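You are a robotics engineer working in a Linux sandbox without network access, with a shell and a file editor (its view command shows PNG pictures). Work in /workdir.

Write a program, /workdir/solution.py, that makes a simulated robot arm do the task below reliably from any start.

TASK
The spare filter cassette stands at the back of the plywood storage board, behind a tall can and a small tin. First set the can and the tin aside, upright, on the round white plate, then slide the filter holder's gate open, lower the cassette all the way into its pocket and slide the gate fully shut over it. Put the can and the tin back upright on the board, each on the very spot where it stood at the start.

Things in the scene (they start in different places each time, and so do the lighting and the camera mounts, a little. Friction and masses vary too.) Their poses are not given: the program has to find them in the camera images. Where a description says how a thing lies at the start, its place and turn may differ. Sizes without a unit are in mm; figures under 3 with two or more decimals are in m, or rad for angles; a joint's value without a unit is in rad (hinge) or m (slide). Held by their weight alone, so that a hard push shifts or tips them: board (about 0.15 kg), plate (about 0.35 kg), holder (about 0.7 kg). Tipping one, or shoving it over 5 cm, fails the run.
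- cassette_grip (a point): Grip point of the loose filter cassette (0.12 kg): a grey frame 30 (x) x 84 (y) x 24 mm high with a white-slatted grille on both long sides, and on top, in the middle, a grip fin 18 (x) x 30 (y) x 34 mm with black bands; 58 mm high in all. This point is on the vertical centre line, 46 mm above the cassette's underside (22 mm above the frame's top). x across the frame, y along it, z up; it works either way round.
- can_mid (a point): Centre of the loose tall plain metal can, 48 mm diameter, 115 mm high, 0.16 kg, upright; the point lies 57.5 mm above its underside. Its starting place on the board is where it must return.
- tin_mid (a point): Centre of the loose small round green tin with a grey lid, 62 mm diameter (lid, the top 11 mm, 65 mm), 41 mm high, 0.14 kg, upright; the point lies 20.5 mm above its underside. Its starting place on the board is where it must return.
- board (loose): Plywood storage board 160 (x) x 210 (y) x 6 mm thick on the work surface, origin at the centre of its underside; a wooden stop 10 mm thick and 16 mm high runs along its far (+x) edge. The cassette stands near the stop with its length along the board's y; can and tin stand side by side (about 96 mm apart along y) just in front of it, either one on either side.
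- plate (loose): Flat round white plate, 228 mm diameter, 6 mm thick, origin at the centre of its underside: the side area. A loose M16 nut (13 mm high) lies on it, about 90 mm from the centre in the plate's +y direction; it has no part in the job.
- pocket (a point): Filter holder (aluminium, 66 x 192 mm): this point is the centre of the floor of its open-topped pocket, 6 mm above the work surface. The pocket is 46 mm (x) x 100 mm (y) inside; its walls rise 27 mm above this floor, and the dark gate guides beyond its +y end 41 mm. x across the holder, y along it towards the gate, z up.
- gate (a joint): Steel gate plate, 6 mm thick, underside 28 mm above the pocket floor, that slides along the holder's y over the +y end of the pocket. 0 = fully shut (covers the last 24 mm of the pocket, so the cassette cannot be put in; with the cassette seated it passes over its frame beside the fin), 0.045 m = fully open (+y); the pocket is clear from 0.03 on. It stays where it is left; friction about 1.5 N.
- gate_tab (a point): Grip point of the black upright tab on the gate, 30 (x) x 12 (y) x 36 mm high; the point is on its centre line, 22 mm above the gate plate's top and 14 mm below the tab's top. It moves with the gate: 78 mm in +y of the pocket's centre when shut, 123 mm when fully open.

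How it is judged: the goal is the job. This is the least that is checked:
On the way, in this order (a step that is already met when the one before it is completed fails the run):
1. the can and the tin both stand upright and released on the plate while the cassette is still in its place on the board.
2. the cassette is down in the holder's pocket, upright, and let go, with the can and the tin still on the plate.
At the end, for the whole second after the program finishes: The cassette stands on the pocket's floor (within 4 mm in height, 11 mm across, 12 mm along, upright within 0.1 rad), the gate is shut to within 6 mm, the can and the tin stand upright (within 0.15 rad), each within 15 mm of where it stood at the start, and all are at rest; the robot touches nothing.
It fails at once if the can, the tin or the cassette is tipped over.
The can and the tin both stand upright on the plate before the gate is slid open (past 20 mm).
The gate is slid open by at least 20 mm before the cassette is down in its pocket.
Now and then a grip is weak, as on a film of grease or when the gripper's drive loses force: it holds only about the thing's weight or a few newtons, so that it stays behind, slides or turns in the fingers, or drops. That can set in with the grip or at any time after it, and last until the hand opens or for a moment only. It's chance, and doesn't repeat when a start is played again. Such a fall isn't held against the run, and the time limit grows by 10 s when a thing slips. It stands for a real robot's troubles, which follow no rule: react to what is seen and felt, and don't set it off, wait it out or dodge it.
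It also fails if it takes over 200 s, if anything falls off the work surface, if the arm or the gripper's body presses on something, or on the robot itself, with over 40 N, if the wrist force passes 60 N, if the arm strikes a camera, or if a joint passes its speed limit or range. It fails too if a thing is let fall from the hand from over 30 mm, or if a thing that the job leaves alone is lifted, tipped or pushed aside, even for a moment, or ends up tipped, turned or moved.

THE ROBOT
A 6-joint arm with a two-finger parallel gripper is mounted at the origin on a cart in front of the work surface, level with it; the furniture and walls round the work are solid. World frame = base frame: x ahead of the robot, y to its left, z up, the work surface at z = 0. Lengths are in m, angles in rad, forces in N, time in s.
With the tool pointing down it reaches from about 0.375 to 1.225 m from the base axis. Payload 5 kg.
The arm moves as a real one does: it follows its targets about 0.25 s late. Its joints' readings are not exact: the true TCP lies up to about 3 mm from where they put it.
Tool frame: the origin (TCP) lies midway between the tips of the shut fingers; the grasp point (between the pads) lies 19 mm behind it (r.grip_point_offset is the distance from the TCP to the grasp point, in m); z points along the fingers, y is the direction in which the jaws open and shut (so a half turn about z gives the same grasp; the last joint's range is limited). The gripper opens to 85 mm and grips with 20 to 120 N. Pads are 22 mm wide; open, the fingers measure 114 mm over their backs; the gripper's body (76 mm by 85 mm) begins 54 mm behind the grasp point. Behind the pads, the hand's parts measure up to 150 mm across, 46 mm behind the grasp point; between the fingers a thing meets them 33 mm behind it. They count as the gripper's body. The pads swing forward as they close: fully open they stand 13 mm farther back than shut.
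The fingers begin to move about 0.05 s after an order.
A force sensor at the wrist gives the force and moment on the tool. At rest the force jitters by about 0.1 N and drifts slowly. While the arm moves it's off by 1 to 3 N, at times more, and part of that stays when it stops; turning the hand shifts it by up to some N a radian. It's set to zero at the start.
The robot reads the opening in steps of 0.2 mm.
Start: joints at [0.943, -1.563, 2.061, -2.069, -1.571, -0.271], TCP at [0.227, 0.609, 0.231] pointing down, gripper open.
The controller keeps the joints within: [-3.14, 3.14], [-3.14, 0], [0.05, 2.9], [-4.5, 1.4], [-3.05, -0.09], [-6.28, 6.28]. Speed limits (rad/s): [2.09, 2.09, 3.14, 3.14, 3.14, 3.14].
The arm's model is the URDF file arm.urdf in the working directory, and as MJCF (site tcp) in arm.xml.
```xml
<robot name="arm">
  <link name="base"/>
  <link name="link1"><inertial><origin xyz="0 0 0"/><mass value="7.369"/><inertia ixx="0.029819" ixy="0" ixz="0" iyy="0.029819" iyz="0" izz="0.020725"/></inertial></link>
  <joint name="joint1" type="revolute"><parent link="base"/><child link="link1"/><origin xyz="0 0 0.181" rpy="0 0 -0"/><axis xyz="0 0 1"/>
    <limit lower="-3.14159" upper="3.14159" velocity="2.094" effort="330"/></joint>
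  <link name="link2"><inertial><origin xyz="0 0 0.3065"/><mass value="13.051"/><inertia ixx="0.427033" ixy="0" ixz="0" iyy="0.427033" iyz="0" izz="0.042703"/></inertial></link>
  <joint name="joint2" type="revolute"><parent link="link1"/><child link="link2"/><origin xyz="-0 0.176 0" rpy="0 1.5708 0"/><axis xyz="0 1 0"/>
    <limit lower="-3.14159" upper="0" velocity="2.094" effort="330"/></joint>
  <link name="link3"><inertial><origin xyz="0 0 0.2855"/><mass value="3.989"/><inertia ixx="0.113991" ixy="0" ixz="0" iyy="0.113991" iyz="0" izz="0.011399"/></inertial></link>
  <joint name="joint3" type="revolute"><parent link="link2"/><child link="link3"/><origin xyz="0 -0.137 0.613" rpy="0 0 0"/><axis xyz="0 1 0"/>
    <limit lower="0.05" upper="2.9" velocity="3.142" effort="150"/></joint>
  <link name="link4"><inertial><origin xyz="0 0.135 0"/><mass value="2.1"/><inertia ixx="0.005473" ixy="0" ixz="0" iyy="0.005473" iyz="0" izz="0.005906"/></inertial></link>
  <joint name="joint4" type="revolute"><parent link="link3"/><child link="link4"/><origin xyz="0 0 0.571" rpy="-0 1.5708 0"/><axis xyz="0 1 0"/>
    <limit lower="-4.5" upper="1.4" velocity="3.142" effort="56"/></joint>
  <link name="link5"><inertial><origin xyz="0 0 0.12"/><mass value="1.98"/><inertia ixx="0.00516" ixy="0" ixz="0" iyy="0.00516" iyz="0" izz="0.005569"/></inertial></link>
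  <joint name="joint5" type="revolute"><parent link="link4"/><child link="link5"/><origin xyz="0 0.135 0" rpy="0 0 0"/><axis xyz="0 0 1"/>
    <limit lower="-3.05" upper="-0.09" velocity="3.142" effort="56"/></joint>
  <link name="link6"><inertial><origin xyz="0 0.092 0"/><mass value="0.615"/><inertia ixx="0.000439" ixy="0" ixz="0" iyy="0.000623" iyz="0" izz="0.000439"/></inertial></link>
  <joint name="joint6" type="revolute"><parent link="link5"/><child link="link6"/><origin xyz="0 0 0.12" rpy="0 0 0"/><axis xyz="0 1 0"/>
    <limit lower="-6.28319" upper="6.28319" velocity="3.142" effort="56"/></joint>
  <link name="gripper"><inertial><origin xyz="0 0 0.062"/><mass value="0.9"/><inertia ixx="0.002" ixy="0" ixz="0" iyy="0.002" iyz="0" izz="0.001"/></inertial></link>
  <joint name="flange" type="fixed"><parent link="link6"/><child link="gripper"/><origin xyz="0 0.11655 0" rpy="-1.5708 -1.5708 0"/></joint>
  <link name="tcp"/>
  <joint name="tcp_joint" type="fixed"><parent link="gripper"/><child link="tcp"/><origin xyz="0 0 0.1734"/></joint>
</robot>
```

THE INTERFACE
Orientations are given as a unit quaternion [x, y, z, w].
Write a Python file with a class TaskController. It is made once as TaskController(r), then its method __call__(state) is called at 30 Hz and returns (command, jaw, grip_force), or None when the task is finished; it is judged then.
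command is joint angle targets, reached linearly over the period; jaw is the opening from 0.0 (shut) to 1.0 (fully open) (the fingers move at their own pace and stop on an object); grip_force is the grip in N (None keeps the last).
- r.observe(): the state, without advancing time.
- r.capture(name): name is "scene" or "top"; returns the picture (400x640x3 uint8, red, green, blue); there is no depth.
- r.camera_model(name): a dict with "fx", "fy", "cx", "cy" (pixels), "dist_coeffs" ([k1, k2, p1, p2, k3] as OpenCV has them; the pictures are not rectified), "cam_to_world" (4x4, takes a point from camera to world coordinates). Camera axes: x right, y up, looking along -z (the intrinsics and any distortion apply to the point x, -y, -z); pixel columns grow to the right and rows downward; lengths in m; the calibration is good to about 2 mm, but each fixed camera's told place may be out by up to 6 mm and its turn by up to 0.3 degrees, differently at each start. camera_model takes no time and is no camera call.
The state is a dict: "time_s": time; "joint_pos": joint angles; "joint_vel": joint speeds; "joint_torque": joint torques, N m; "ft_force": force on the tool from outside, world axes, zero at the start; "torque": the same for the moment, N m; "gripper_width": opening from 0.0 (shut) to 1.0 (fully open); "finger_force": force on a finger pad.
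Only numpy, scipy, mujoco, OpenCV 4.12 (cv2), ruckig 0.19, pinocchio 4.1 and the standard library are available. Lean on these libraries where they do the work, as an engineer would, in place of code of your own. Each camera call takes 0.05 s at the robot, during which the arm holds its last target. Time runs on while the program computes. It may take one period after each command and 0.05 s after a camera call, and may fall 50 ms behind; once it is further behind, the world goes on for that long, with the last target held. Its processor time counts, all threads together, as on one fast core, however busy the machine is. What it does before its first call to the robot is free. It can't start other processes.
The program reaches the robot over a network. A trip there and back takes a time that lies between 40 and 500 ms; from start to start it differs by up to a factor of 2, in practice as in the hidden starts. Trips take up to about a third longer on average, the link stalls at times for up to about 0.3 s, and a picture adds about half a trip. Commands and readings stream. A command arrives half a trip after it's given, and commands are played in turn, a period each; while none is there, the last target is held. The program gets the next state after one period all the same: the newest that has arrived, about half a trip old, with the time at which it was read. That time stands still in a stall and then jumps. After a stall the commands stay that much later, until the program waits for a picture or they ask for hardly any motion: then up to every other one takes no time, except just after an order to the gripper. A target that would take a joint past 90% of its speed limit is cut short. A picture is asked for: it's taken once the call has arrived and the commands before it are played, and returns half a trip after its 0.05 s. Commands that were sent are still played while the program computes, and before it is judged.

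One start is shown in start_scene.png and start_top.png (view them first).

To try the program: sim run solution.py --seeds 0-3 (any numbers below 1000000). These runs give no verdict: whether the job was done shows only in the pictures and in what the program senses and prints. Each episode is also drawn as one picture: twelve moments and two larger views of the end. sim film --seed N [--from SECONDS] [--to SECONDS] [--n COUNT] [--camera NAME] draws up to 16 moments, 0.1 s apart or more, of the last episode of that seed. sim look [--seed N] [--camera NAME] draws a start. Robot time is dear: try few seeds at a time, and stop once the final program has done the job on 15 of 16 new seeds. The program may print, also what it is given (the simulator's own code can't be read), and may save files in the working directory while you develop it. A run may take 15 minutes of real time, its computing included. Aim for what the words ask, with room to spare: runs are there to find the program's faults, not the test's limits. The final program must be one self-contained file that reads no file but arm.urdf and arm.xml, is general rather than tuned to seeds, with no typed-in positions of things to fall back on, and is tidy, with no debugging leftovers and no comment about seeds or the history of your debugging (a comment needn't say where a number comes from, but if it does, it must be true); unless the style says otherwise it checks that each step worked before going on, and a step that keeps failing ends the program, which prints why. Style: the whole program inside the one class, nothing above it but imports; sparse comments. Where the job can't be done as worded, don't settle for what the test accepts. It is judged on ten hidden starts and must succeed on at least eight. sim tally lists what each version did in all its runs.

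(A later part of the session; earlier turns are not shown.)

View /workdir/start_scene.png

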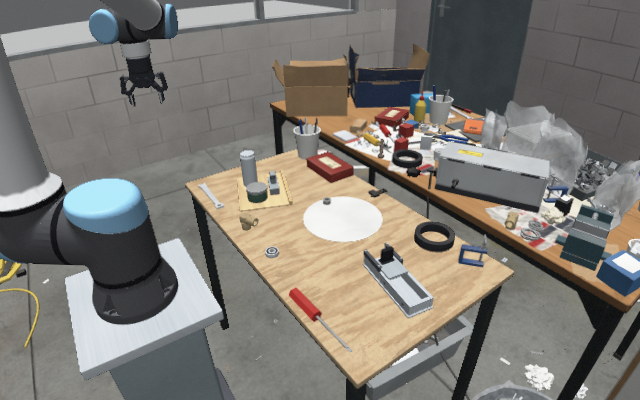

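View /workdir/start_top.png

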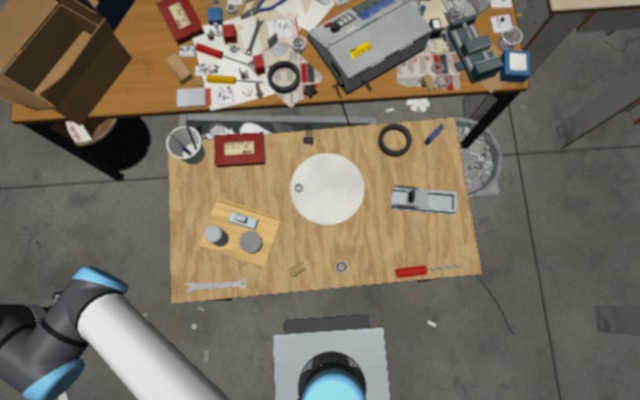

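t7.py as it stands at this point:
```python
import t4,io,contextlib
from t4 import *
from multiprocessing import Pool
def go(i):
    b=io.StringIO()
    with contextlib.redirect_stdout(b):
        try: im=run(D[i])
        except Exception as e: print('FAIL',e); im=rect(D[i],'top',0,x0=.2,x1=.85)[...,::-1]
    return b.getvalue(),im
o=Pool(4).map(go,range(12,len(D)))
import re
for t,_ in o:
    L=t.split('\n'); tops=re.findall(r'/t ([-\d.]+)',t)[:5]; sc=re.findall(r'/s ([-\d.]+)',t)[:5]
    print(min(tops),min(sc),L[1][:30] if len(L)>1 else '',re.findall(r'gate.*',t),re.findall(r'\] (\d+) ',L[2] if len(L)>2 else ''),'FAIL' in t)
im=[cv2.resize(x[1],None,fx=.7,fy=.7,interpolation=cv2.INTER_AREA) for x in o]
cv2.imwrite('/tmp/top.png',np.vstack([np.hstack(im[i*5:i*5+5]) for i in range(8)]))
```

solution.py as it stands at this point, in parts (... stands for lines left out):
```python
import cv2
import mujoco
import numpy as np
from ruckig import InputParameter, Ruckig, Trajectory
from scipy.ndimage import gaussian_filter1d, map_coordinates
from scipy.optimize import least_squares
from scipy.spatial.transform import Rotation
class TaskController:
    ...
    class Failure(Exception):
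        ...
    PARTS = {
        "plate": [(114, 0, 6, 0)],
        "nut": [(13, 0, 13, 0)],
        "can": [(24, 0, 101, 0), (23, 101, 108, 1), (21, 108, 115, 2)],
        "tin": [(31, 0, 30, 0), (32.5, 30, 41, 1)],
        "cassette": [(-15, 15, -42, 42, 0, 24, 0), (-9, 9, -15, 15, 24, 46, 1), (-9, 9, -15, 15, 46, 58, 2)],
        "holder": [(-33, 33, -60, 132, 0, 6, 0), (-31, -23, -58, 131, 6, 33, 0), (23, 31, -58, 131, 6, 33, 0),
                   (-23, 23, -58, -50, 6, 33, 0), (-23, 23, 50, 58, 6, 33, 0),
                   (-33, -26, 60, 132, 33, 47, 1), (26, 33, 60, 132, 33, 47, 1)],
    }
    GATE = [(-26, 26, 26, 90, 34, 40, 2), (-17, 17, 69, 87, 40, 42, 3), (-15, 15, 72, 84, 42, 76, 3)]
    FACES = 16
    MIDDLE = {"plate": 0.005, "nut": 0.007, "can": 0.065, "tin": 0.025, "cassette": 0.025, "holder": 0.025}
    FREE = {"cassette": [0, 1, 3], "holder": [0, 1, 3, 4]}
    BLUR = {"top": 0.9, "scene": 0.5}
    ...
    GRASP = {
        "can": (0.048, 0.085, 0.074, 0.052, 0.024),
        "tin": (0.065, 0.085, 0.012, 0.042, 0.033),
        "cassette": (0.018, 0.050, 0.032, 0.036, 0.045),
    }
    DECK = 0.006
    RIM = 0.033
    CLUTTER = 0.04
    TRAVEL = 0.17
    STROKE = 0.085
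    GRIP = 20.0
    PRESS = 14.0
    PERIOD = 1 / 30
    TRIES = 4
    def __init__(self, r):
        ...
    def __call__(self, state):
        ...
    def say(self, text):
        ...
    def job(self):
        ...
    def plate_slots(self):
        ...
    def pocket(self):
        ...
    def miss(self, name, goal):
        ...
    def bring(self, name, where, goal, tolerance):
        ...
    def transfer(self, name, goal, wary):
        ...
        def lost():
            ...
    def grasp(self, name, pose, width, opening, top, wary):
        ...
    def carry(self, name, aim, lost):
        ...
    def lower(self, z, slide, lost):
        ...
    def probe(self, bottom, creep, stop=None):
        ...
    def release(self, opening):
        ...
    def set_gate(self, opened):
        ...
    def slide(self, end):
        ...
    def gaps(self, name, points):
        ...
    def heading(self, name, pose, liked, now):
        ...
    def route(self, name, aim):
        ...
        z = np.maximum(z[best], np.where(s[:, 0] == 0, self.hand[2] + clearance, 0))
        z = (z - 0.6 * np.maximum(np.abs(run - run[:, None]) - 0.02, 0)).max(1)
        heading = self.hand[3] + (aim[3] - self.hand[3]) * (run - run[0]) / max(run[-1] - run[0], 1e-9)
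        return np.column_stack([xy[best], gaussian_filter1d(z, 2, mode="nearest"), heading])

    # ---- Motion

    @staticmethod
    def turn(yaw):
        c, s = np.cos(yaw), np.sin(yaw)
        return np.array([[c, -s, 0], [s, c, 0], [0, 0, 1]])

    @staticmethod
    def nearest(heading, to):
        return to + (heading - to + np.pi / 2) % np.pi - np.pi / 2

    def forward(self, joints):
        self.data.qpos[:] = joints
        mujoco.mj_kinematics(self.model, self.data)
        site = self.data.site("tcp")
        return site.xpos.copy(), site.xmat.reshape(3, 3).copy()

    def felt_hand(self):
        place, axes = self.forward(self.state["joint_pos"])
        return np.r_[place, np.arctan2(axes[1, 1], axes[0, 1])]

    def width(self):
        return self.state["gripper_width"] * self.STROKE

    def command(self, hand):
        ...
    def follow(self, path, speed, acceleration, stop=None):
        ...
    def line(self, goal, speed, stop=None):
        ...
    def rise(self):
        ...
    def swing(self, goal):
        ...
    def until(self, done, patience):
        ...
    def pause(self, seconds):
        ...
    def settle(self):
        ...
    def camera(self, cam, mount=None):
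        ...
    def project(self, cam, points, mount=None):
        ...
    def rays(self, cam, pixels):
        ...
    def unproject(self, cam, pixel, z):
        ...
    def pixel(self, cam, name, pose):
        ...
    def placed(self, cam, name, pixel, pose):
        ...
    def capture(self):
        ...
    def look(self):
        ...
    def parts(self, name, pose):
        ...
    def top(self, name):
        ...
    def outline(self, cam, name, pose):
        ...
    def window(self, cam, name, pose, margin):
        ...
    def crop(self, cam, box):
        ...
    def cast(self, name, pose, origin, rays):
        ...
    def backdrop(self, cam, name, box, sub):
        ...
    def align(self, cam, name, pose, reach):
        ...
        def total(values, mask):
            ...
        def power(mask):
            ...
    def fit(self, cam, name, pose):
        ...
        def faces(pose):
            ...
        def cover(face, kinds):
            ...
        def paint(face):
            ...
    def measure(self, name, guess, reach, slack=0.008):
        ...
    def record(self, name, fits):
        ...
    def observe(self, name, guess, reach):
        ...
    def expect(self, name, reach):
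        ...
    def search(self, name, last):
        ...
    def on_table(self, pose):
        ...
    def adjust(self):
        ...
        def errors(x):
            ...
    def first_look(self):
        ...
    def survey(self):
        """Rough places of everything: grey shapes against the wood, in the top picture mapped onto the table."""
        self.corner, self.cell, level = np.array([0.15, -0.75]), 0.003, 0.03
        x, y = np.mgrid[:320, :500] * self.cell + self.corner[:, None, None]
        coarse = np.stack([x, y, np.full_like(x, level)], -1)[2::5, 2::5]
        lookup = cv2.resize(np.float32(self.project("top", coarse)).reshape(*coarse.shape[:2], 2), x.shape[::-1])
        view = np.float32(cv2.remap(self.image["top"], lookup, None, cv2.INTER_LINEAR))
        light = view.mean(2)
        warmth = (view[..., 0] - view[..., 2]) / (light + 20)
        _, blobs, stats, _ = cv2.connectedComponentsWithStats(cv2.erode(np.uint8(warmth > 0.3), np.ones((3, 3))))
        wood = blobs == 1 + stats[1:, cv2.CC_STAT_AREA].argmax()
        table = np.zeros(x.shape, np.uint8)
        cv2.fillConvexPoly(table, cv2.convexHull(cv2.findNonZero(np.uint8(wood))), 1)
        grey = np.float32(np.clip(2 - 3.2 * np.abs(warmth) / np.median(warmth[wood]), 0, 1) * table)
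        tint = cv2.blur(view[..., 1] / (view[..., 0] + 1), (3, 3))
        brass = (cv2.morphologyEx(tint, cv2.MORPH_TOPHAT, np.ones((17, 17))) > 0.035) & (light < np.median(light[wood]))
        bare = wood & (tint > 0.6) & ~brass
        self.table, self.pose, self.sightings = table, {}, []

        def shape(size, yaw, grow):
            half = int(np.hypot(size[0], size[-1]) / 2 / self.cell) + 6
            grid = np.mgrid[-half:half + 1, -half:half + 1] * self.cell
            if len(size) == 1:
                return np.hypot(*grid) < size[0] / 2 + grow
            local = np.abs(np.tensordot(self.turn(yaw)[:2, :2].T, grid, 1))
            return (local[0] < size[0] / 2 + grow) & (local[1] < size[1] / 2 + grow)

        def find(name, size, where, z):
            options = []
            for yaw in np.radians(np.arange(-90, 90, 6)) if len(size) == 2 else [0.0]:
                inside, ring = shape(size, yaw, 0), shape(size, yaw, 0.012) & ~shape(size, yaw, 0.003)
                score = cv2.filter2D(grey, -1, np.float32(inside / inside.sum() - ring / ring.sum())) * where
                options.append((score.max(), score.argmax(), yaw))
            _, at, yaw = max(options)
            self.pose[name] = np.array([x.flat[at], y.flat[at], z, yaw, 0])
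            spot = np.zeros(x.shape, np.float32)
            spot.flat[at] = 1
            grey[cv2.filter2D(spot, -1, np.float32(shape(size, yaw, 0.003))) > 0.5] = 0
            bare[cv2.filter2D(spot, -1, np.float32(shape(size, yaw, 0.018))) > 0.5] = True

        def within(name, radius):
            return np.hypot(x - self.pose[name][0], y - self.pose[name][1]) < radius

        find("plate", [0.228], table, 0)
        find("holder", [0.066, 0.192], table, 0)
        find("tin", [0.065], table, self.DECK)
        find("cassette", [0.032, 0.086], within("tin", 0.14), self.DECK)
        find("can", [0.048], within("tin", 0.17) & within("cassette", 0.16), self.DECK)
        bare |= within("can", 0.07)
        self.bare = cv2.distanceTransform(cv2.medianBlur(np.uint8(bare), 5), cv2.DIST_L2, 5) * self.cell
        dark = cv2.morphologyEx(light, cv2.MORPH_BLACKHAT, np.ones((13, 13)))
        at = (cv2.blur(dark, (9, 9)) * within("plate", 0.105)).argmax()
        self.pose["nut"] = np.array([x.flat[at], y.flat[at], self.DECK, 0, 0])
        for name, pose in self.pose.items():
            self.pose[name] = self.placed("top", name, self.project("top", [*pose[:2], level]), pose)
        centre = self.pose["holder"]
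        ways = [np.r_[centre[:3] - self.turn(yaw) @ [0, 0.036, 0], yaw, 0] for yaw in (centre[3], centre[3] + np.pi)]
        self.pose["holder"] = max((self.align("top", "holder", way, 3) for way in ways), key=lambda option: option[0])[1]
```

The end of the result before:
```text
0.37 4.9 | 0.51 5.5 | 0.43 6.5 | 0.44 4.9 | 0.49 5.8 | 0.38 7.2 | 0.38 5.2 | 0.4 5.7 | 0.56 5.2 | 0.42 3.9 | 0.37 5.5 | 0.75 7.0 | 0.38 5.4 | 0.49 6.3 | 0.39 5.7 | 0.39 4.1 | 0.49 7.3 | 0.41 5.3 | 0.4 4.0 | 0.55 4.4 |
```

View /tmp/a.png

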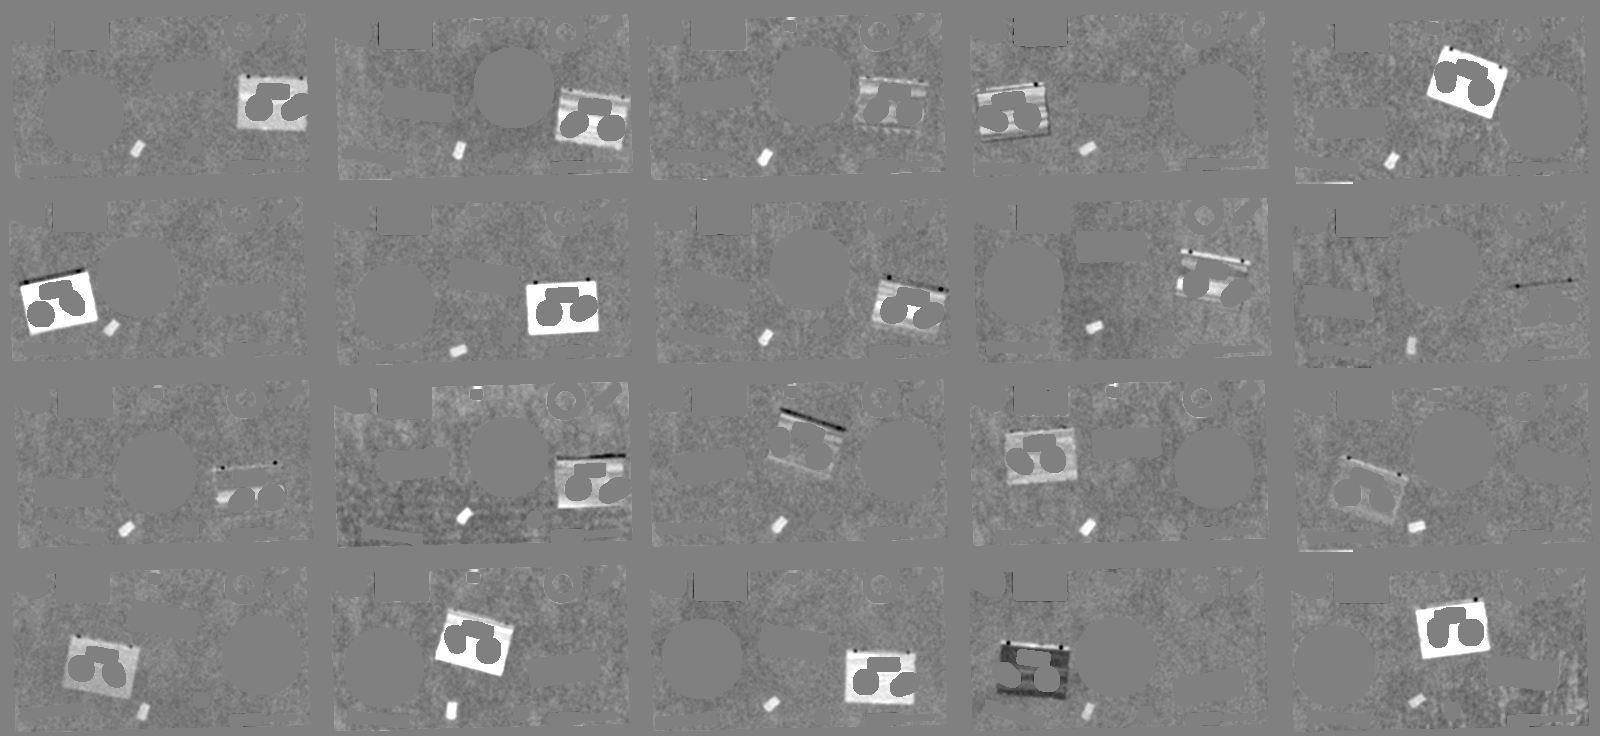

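```bash
cd /workdir; python - <<'E'
s=open('solution.py').read()
def rep(a,b):
    global s
    assert s.count(a)==1,(s.count(a),a)
    s=s.replace(a,b)
def between(a,b,new):
    global s
    i=s.index(a);j=s.index(b,i);s=s[:i]+new+s[j:]
between("        tint = cv2.blur(","        self.table, self.pose",'''        bare = wood & (view[..., 1] > 0.6 * view[..., 0])
        off_colour = self.off_colour(view, bare)
''')
rep('''        bare |= within("can", 0.07)
''','''        middle = np.mean([self.pose[name] for name in self.GRASP], axis=0)
        bare &= ~off_colour | (np.hypot(x - middle[0], y - middle[1]) < 0.15)
        bare |= within("can", 0.07)
''')
s+='''
    @staticmethod
    def off_colour(view, wood):
        """Wood-like patches, such as brass, that hold more green than the grain does."""
        red, green, blue = cv2.split(cv2.blur(view, (3, 3)))
        terms = np.dstack([red, blue, np.ones_like(red)])
        wood = plain = cv2.erode(np.uint8(wood), np.ones((3, 3))) > 0
        for _ in range(3):
            excess = green - terms @ np.linalg.lstsq(terms[plain], green[plain], rcond=None)[0]
            plain = wood & (np.abs(excess) < 3.5 * np.median(np.abs(excess[wood])))
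        return wood & (excess > 2.8)
'''
open('solution.py','w').write(s)
E
OMP_NUM_THREADS=1 python t7.py | sed 's/.*nut//' | paste - - ; sed -n '1,330p' solution.py
```

View /tmp/top.png

```text
 90'] ['58', '89', '64', '48', '58'] False	 88'] ['58', '48', '78', '48', '58'] False
 86'] ['58', '67', '78', '48', '58'] False	 86'] ['111', '67', '107', '50', '58'] False
 89'] ['58', '67', '64', '56', '58'] False	 88'] ['58', '56', '78', '48', '58'] False
 87'] ['111', '67', '64', '48', '58'] False	 88'] ['92', '67', '78', '48', '58'] False
 92'] ['58', '67', '64', '48', '58'] False	 90'] ['58', '67', '64', '48', '58'] False
 92'] ['58', '67', '78', '48', '58'] False	 86'] ['92', '67', '78', '48', '58'] False
 89'] ['58', '48', '64', '48', '58'] False	 90'] ['58', '67', '77', '48', '58'] False
 87'] ['58', '67', '78', '48', '58'] False	 90'] ['58', '67', '64', '48', '58'] False
 90'] ['58', '67', '64', '48', '58'] False	 92'] ['94', '67', '64', '50', '58'] False
 90'] ['58', '67', '90', '48', '58'] False	 92'] ['58', '48', '64', '48', '58'] False
 91'] ['58', '67', '78', '48', '58'] False	 92'] ['58', '67', '78', '48', '58'] False
 90'] ['58', '67', '78', '48', '58'] False	 90'] ['58', '67', '78', '48', '58'] False
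 88'] ['77', '56', '89', '56', '58'] False	 89'] ['58', '67', '78', '48', '58'] False
 91'] ['58', '67', '64', '56', '58'] False	 88'] ['77', '67', '69', '48', '58'] False
 94'] ['58', '67', '78', '48', '58'] False	 87'] ['58', '67', '64', '48', '58'] False
 86'] ['58', '67', '64', '56', '58'] False	 90'] ['58', '67', '64', '48', '58'] False
 87'] ['77', '67', '78', '48', '58'] False	 93'] ['92', '67', '78', '48', '58'] False
 90'] ['110', '67', '64', '50', '92'] False	 91'] ['58', '48', '78', '48', '58'] False
 88'] ['58', '67', '107', '48', '58'] False	 86'] ['58', '67', '64', '56', '58'] False
 94'] ['58', '67', '64', '48', '58'] False	 86'] ['58', '67', '78', '48', '58'] False
import cv2
import mujoco
import numpy as np
from ruckig import InputParameter, Ruckig, Trajectory
from scipy.ndimage import gaussian_filter1d, map_coordinates
from scipy.optimize import least_squares
from scipy.spatial.transform import Rotation


class TaskController:
    """Fits the filter cassette, checking each step by touch and in both cameras.

    A thing's pose is (x, y, z of its underside, yaw, gate travel).
    The hand points down; its pose is (x, y, z of the TCP, heading of the jaws).
    """

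    class Failure(Exception):
        pass

    # In mm: boxes (x0, x1, y0, y1, z0, z1, paint) and cylinders (radius, z0, z1, paint).
    PARTS = {
        "plate": [(114, 0, 6, 0)],
        "nut": [(13, 0, 13, 0)],
        "can": [(24, 0, 101, 0), (23, 101, 108, 1), (21, 108, 115, 2)],
        "tin": [(31, 0, 30, 0), (32.5, 30, 41, 1)],
        "cassette": [(-15, 15, -42, 42, 0, 24, 0), (-9, 9, -15, 15, 24, 46, 1), (-9, 9, -15, 15, 46, 58, 2)],
        "holder": [(-33, 33, -60, 132, 0, 6, 0), (-31, -23, -58, 131, 6, 33, 0), (23, 31, -58, 131, 6, 33, 0),
                   (-23, 23, -58, -50, 6, 33, 0), (-23, 23, 50, 58, 6, 33, 0),
                   (-33, -26, 60, 132, 33, 47, 1), (26, 33, 60, 132, 33, 47, 1)],
    }
    GATE = [(-26, 26, 26, 90, 34, 40, 2), (-17, 17, 69, 87, 40, 42, 3), (-15, 15, 72, 84, 42, 76, 3)]
    FACES = 16
    MIDDLE = {"plate": 0.005, "nut": 0.007, "can": 0.065, "tin": 0.025, "cassette": 0.025, "holder": 0.025}
    FREE = {"cassette": [0, 1, 3], "holder": [0, 1, 3, 4]}
    BLUR = {"top": 0.9, "scene": 0.5}

    # Width in the jaws, opening before and after, TCP above the underside, carrying clearance, footprint radius.
    GRASP = {
        "can": (0.048, 0.085, 0.074, 0.052, 0.024),
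        "tin": (0.065, 0.085, 0.012, 0.042, 0.033),
        "cassette": (0.018, 0.050, 0.032, 0.036, 0.045),
    }
    DECK = 0.006
    RIM = 0.033
    CLUTTER = 0.04
    TRAVEL = 0.17
    STROKE = 0.085
    GRIP = 20.0
    PRESS = 14.0
    PERIOD = 1 / 30
    TRIES = 4

    def __init__(self, r):
        cv2.setNumThreads(1)
        self.model = mujoco.MjModel.from_xml_path("arm.xml")
        self.data = mujoco.MjData(self.model)
        self.r = r
        self.lens = {cam: r.camera_model(cam) for cam in self.BLUR}
        self.mount = {cam: np.zeros(6) for cam in self.BLUR}
        self.image, self.earlier = {}, {}
        self.pose, self.latest = {}, {}
        self.sightings, self.handovers = [], []
        self.opening, self.tab_error = self.STROKE, 0.0
        self.steps = self.job()

    def __call__(self, state):
        self.state = state
        try:
            next(self.steps)
        except StopIteration:
            return None
        except self.Failure as why:
            self.say(f"giving up: {why}")
            return None
        return self.joints.copy(), self.opening / self.STROKE, self.GRIP

    def say(self, text):
        print(f"{self.state['time_s']:6.1f} s  {text}")

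    # ---- The job

    def job(self):
        self.joints = np.array(self.state["joint_pos"], float)
        self.hand = self.felt_hand()
        self.park = self.hand.copy()
        self.first_look()
        start = dict(self.latest)
        slots = self.plate_slots()
        for name in ("can", "tin"):
            yield from self.bring(name, "on the plate", lambda: slots[name], 0.012)
        yield from self.set_gate(opened=True)
        yield from self.bring("cassette", "in the pocket", self.pocket, 0.012)
        yield from self.set_gate(opened=False)
        for name in ("tin", "can"):
            yield from self.bring(name, "back on its spot", lambda: start[name]["pose"], 0.006)
        for name, goal in (("tin", start["tin"]["pose"]), ("cassette", self.pocket())):
            self.expect(name, 3)
            if self.miss(name, goal) > 0.012:
                raise self.Failure(f"the {name} is no longer in its place")
        self.say("job done")

    def plate_slots(self):
        plate = self.pose["plate"][:2]
        away = plate - self.pose["nut"][:2]
        away /= np.linalg.norm(away)
        across = np.array([-away[1], away[0]])
        if across @ plate < 0:
            across = -across
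        return {name: np.r_[plate + 0.012 * away + side * across, self.DECK, 0, 0]
                for name, side in (("can", 0.068), ("tin", -0.058))}

    def pocket(self):
        return np.r_[self.pose["holder"][:2], self.DECK, self.pose["holder"][3], 0]

    def miss(self, name, goal):
        return np.linalg.norm(self.pose[name][:3] - goal[:3])

    def bring(self, name, where, goal, tolerance):
        self.expect(name, 3)
        for attempt in range(self.TRIES):
            handover = yield from self.transfer(name, goal(), wary=attempt > 0)
            left = np.r_[self.released[:2], self.DECK, self.released[3], 0]
            yield from self.look()
            if name == "cassette":
                self.expect("holder", 4)
            if handover and self.observe(name, left, 4):
                self.handovers.append((handover, (self.latest[name], self.released)))
                self.adjust()
            else:
                self.search(name, left)
            if self.miss(name, goal()) < tolerance:
                self.say(f"{name} {where}, {1000 * self.miss(name, goal()):.1f} mm from the aim")
                return
            self.say(f"{name} is {1000 * self.miss(name, goal()):.0f} mm from where it belongs")
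        raise self.Failure(f"could not get the {name} {where}")

    def transfer(self, name, goal, wary):
        """One pick and place. Gives the sighting and the hand pose of the pick, or None if it went wrong."""
        width, opening, height, _, _ = self.GRASP[name]
        source = self.pose[name]
        # Round things are turned a quarter on the way, so that the jaws fix both axes for the calibration.
        first = self.heading(name, source, 0.0 if name == "can" else np.pi / 2, self.hand[3])
        second = self.heading(name, goal, first + np.pi / 2, first)
        pick, place = np.r_[source[:2], source[2] + height, first], np.r_[goal[:2], goal[2] + height, second]
        self.released = pick
        if not (yield from self.grasp(name, pick, width, opening, source[2] + self.top(name), wary)):
            return None
        handover, held = (self.latest[name], self.felt_hand()), self.width()

        def lost():
            return self.width() < held - 0.008

        for aim in (place, pick):
            yield from self.carry(name, aim, lost)
            by_the_neck = self.width() < held - 0.0008
            short = yield from self.lower(aim[2], self.top(name) - height if by_the_neck else 0.029, lost)
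            self.released = self.felt_hand()
            if lost():
                self.say(f"the {name} slipped out of the fingers")
                self.command(self.hand + [0, 0, 0.003, 0])
                yield from self.rise()
                return None
            if name != "cassette" or aim is pick or short < self.RIM - self.DECK - 0.003:
                break
            self.say(f"the cassette stops {1000 * short:.0f} mm short of the floor; taking it back")
        if abs(short) > 0.003:
            self.say(f"the {name} has slid in the fingers ({1000 * short:.0f} mm at set-down)")
        yield from self.release(opening)
        yield from self.rise()
        return handover if short < 0.005 else None

    def grasp(self, name, pose, width, opening, top, wary):
        self.opening = opening
        level = top - 0.013 * (opening / self.STROKE) ** 2.7  # open fingers end short of the TCP
        yield from self.swing(np.r_[pose[:2], max(self.TRAVEL, top + 0.04), pose[3]])
        yield from self.line(np.r_[pose[:2], level + 0.004, pose[3]], 0.25)
        yield from self.settle()
        if (yield from self.probe(pose[2] if wary else level - 0.003, 0)):
            self.say(f"the fingers met something on the way down to the {name}")
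            yield from self.rise()
            return False
        yield from self.line(pose, 0.08)
        yield from self.settle()
        for _ in range(2):
            self.opening = 0.0
            yield from self.until(lambda: self.state["finger_force"] > self.GRIP / 2 or self.width() < width / 2, 1.5)
            yield from self.pause(0.3)
            if abs(self.width() - width) < 0.005 and self.state["finger_force"] > self.GRIP / 2:
                return True
            self.say(f"poor grip on the {name}: {1000 * self.width():.0f} mm, {self.state['finger_force']:.0f} N")
            yield from self.release(opening)
        yield from self.rise()
        return False

    def carry(self, name, aim, lost):
        path = self.route(name, aim)
        yield from self.line(path[0], 0.08)
        yield from self.settle()
        yield from self.follow(path, 0.13 if name == "can" else 0.18, 0.4, lost)

    def lower(self, z, slide, lost):
        """Set the load down, allowing for its having slid in the fingers; gives how far above z it was borne."""
        if not (yield from self.line(np.r_[self.hand[:2], z + slide, self.hand[3]], 0.08, lost)):
            yield from self.settle()
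            yield from self.probe(z - 0.004, z + 0.0015, lost)
        return self.hand[2] - z

    def probe(self, bottom, creep, stop=None):
        """Go down until something pushes back. The arm is stiff and late, so only a low speed keeps the force small."""
        zero = self.state["ft_force"][2]
        while not (stop and stop()):
            felt = self.felt_hand()[2]
            if self.state["ft_force"][2] - zero > 5:
                for relief in [0.004] * 3 + [0.0003] * 12:
                    self.command(np.r_[self.hand[:2], felt + relief, self.hand[3]])
                    yield
                return True
            if felt < bottom + 0.0007:
                break
            speed = 0.007 if self.hand[2] > creep else 0.003
            self.command(np.r_[self.hand[:2], max(self.hand[2] - speed * self.PERIOD, felt - 0.0034, bottom), self.hand[3]])
            yield
        return False

    def release(self, opening):
        self.opening = opening
        if not (yield from self.until(lambda: self.width() > opening - 0.004, 2.5)):
            raise self.Failure("the hand does not open")

    def set_gate(self, opened):
        word, travel = ("open", 0.042) if opened else ("shut", -0.001)
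        origin = self.pose["holder"]
        for _ in range(self.TRIES):
            holder = self.pose["holder"]
            along = self.turn(holder[3])[:2, 1]
            tab, end = (holder[:2] + (0.078 + at + self.tab_error) * along for at in (np.clip(holder[4], 0.002, 0.043), travel))
            heading = self.nearest(holder[3] + np.pi / 2, self.hand[3])
            if (yield from self.grasp("gate tab", np.r_[tab, 0.052, heading], 0.012, 0.040, 0.076, False)):
                yield from self.slide(end)
                yield from self.release(0.040)
                yield from self.rise()
            left = self.hand[:2]
            yield from self.look()
            self.expect("holder", 15)
            gap = self.pose["holder"][4]
            if gap > 0.034 if opened else gap < 0.003:
                self.say(f"gate {word} at {1000 * gap:.1f} mm")
                self.tab_error = np.clip((left - self.pose["holder"][:2]) @ along - 0.078 - gap, -0.003, 0.003)
                return
            self.say(f"gate is not {word}: {1000 * gap:.1f} mm")
            if self.miss("holder", origin) + abs(travel - gap) > 0.048 and self.miss("holder", origin) > 0.015:
                raise self.Failure("the holder slides along with its gate")
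        raise self.Failure(f"could not slide the gate {word}")

    def slide(self, end):
        """Move the tab while bearing down on it: unloaded, the holder can slide as easily as its gate."""
        zero, level, patience = np.array(self.state["ft_force"]), self.hand[2], self.state["time_s"] + 3
        self.command(self.hand - [0, 0, 0.0005, 0])
        moving = False
        while np.linalg.norm(end - self.felt_hand()[:2]) > 0.001:
            force = self.state["ft_force"] - zero
            if not moving and force[2] > 0.7 * self.PRESS:
                moving, zero[:2], patience = True, self.state["ft_force"][:2], self.state["time_s"] + 4
            elif self.state["time_s"] > patience or moving and (force[2] < 0.3 * self.PRESS or np.hypot(*force[:2]) > 12):
                self.say(f"the gate is not following: {force.round(1)} N")
                self.command(np.r_[self.felt_hand()[:2], self.hand[2:]])
                break
            rest = end - self.hand[:2]
            step = moving * rest * min(1, 0.025 * self.PERIOD / (np.linalg.norm(rest) + 1e-9))
            z = np.clip(self.hand[2] + 5e-5 * (force[2] - self.PRESS) * self.PERIOD, level - 0.004, level)
            self.command(np.r_[self.hand[:2] + step, z, self.hand[3]])
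            yield
        yield from self.pause(0.2)

    # ---- Clearances

    def gaps(self, name, points):
        """Level distance from the points to each part of the other things, and the height of those parts."""
        gaps, tops = [], []
        for other, pose in self.pose.items():
            local = 1000 * (points - pose[:2]) @ self.turn(pose[3])[:2, :2]
            for p in self.parts(other, pose) if other != name else []:
                if len(p) == 4:
                    gaps.append(np.linalg.norm(local, axis=-1) - p[0])
                else:
                    gaps.append(np.linalg.norm(local - local.clip((p[0], p[2]), (p[1], p[3])), axis=-1))
                tops.append(pose[2] + p[-2] / 1000)
        return np.stack(gaps, -1) / 1000, np.array(tops)

    def heading(self, name, pose, liked, now):
        if name == "cassette":
            return self.nearest(pose[3], now)
        options = liked + np.radians(np.arange(-90, 90, 10))
        axes = np.stack([np.cos(options), np.sin(options)], -1)
        room = np.full(len(options), 0.02)
        for out, radius, above in ((0.05, 0.014, 0.0), (0.058, 0.022, 0.035), (0.01, 0.045, 0.06)):
            gaps, tops = self.gaps(name, pose[:2] + np.stack([out * axes, -out * axes]))
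            gaps[..., tops < pose[2] + self.GRASP[name][2] + above - 0.004] = 1
            room = np.minimum(room, gaps.min((0, 2)) - radius)
        return self.nearest(options[np.argmax(room - 0.002 * np.abs(options - liked))], now)

    def route(self, name, aim):
        """A low path for the load that keeps, where it can, to bare parts of the table."""
        _, _, height, clearance, radius = self.GRASP[name]
        s = np.linspace(0, 1, 80)[:, None]
        span = aim[:2] - self.hand[:2]
        side = np.array([-span[1], span[0]]) / max(np.linalg.norm(span), 0.2)
        handles = [a * span + b * side for a in (0, 1 / 3) for b in np.linspace(-0.25, 0.25, 11)]
        xy = self.hand[:2] + np.array([3 * s * (1 - s) * ((1 - s) * p + s * (span - q)) + s ** 3 * span
                                       for p in handles for q in handles])
        gaps, tops = self.gaps(name, xy)
        z = np.full(xy.shape[:2], self.DECK + height + clearance)
        for reach, lift in ((radius + 0.012, height + clearance - 0.005), (0.06, 0.015), (0.09, -0.02)):
            z = np.maximum(z, np.where(gaps < reach, tops + lift, 0).max(-1))
        bare = map_coordinates(self.bare, np.moveaxis((xy - self.corner) / self.cell, -1, 0), order=1)
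        z = np.maximum(z, np.where(bare < radius + 0.015, self.CLUTTER + height + clearance, 0))
        steps = np.linalg.norm(np.gradient(xy, axis=1), axis=-1)
        room = np.where(tops > 0.015, gaps, 1).min(-1) - radius
        cost = 1 + 40 * (z - z.min()) + 80 * np.maximum(0.09 - bare, 0)
        cost += (12 if name == "can" else 1.5) * np.clip(1 - room / 0.04, 0, 1.2) ** 2
        cost += 1000 * np.maximum(0.40 - np.linalg.norm(xy, axis=-1), 0)
        best = (cost * steps).sum(1).argmin()
        run = np.cumsum(steps[best])
        z = np.maximum(z[best], np.where(s[:, 0] == 0, self.hand[2] + clearance, 0))
        z = (z - 0.6 * np.maximum(np.abs(run - run[:, None]) - 0.02, 0)).max(1)
        heading = self.hand[3] + (aim[3] - self.hand[3]) * (run - run[0]) / max(run[-1] - run[0], 1e-9)
        return np.column_stack([xy[best], gaussian_filter1d(z, 2, mode="nearest"), heading])

    # ---- Motion
```

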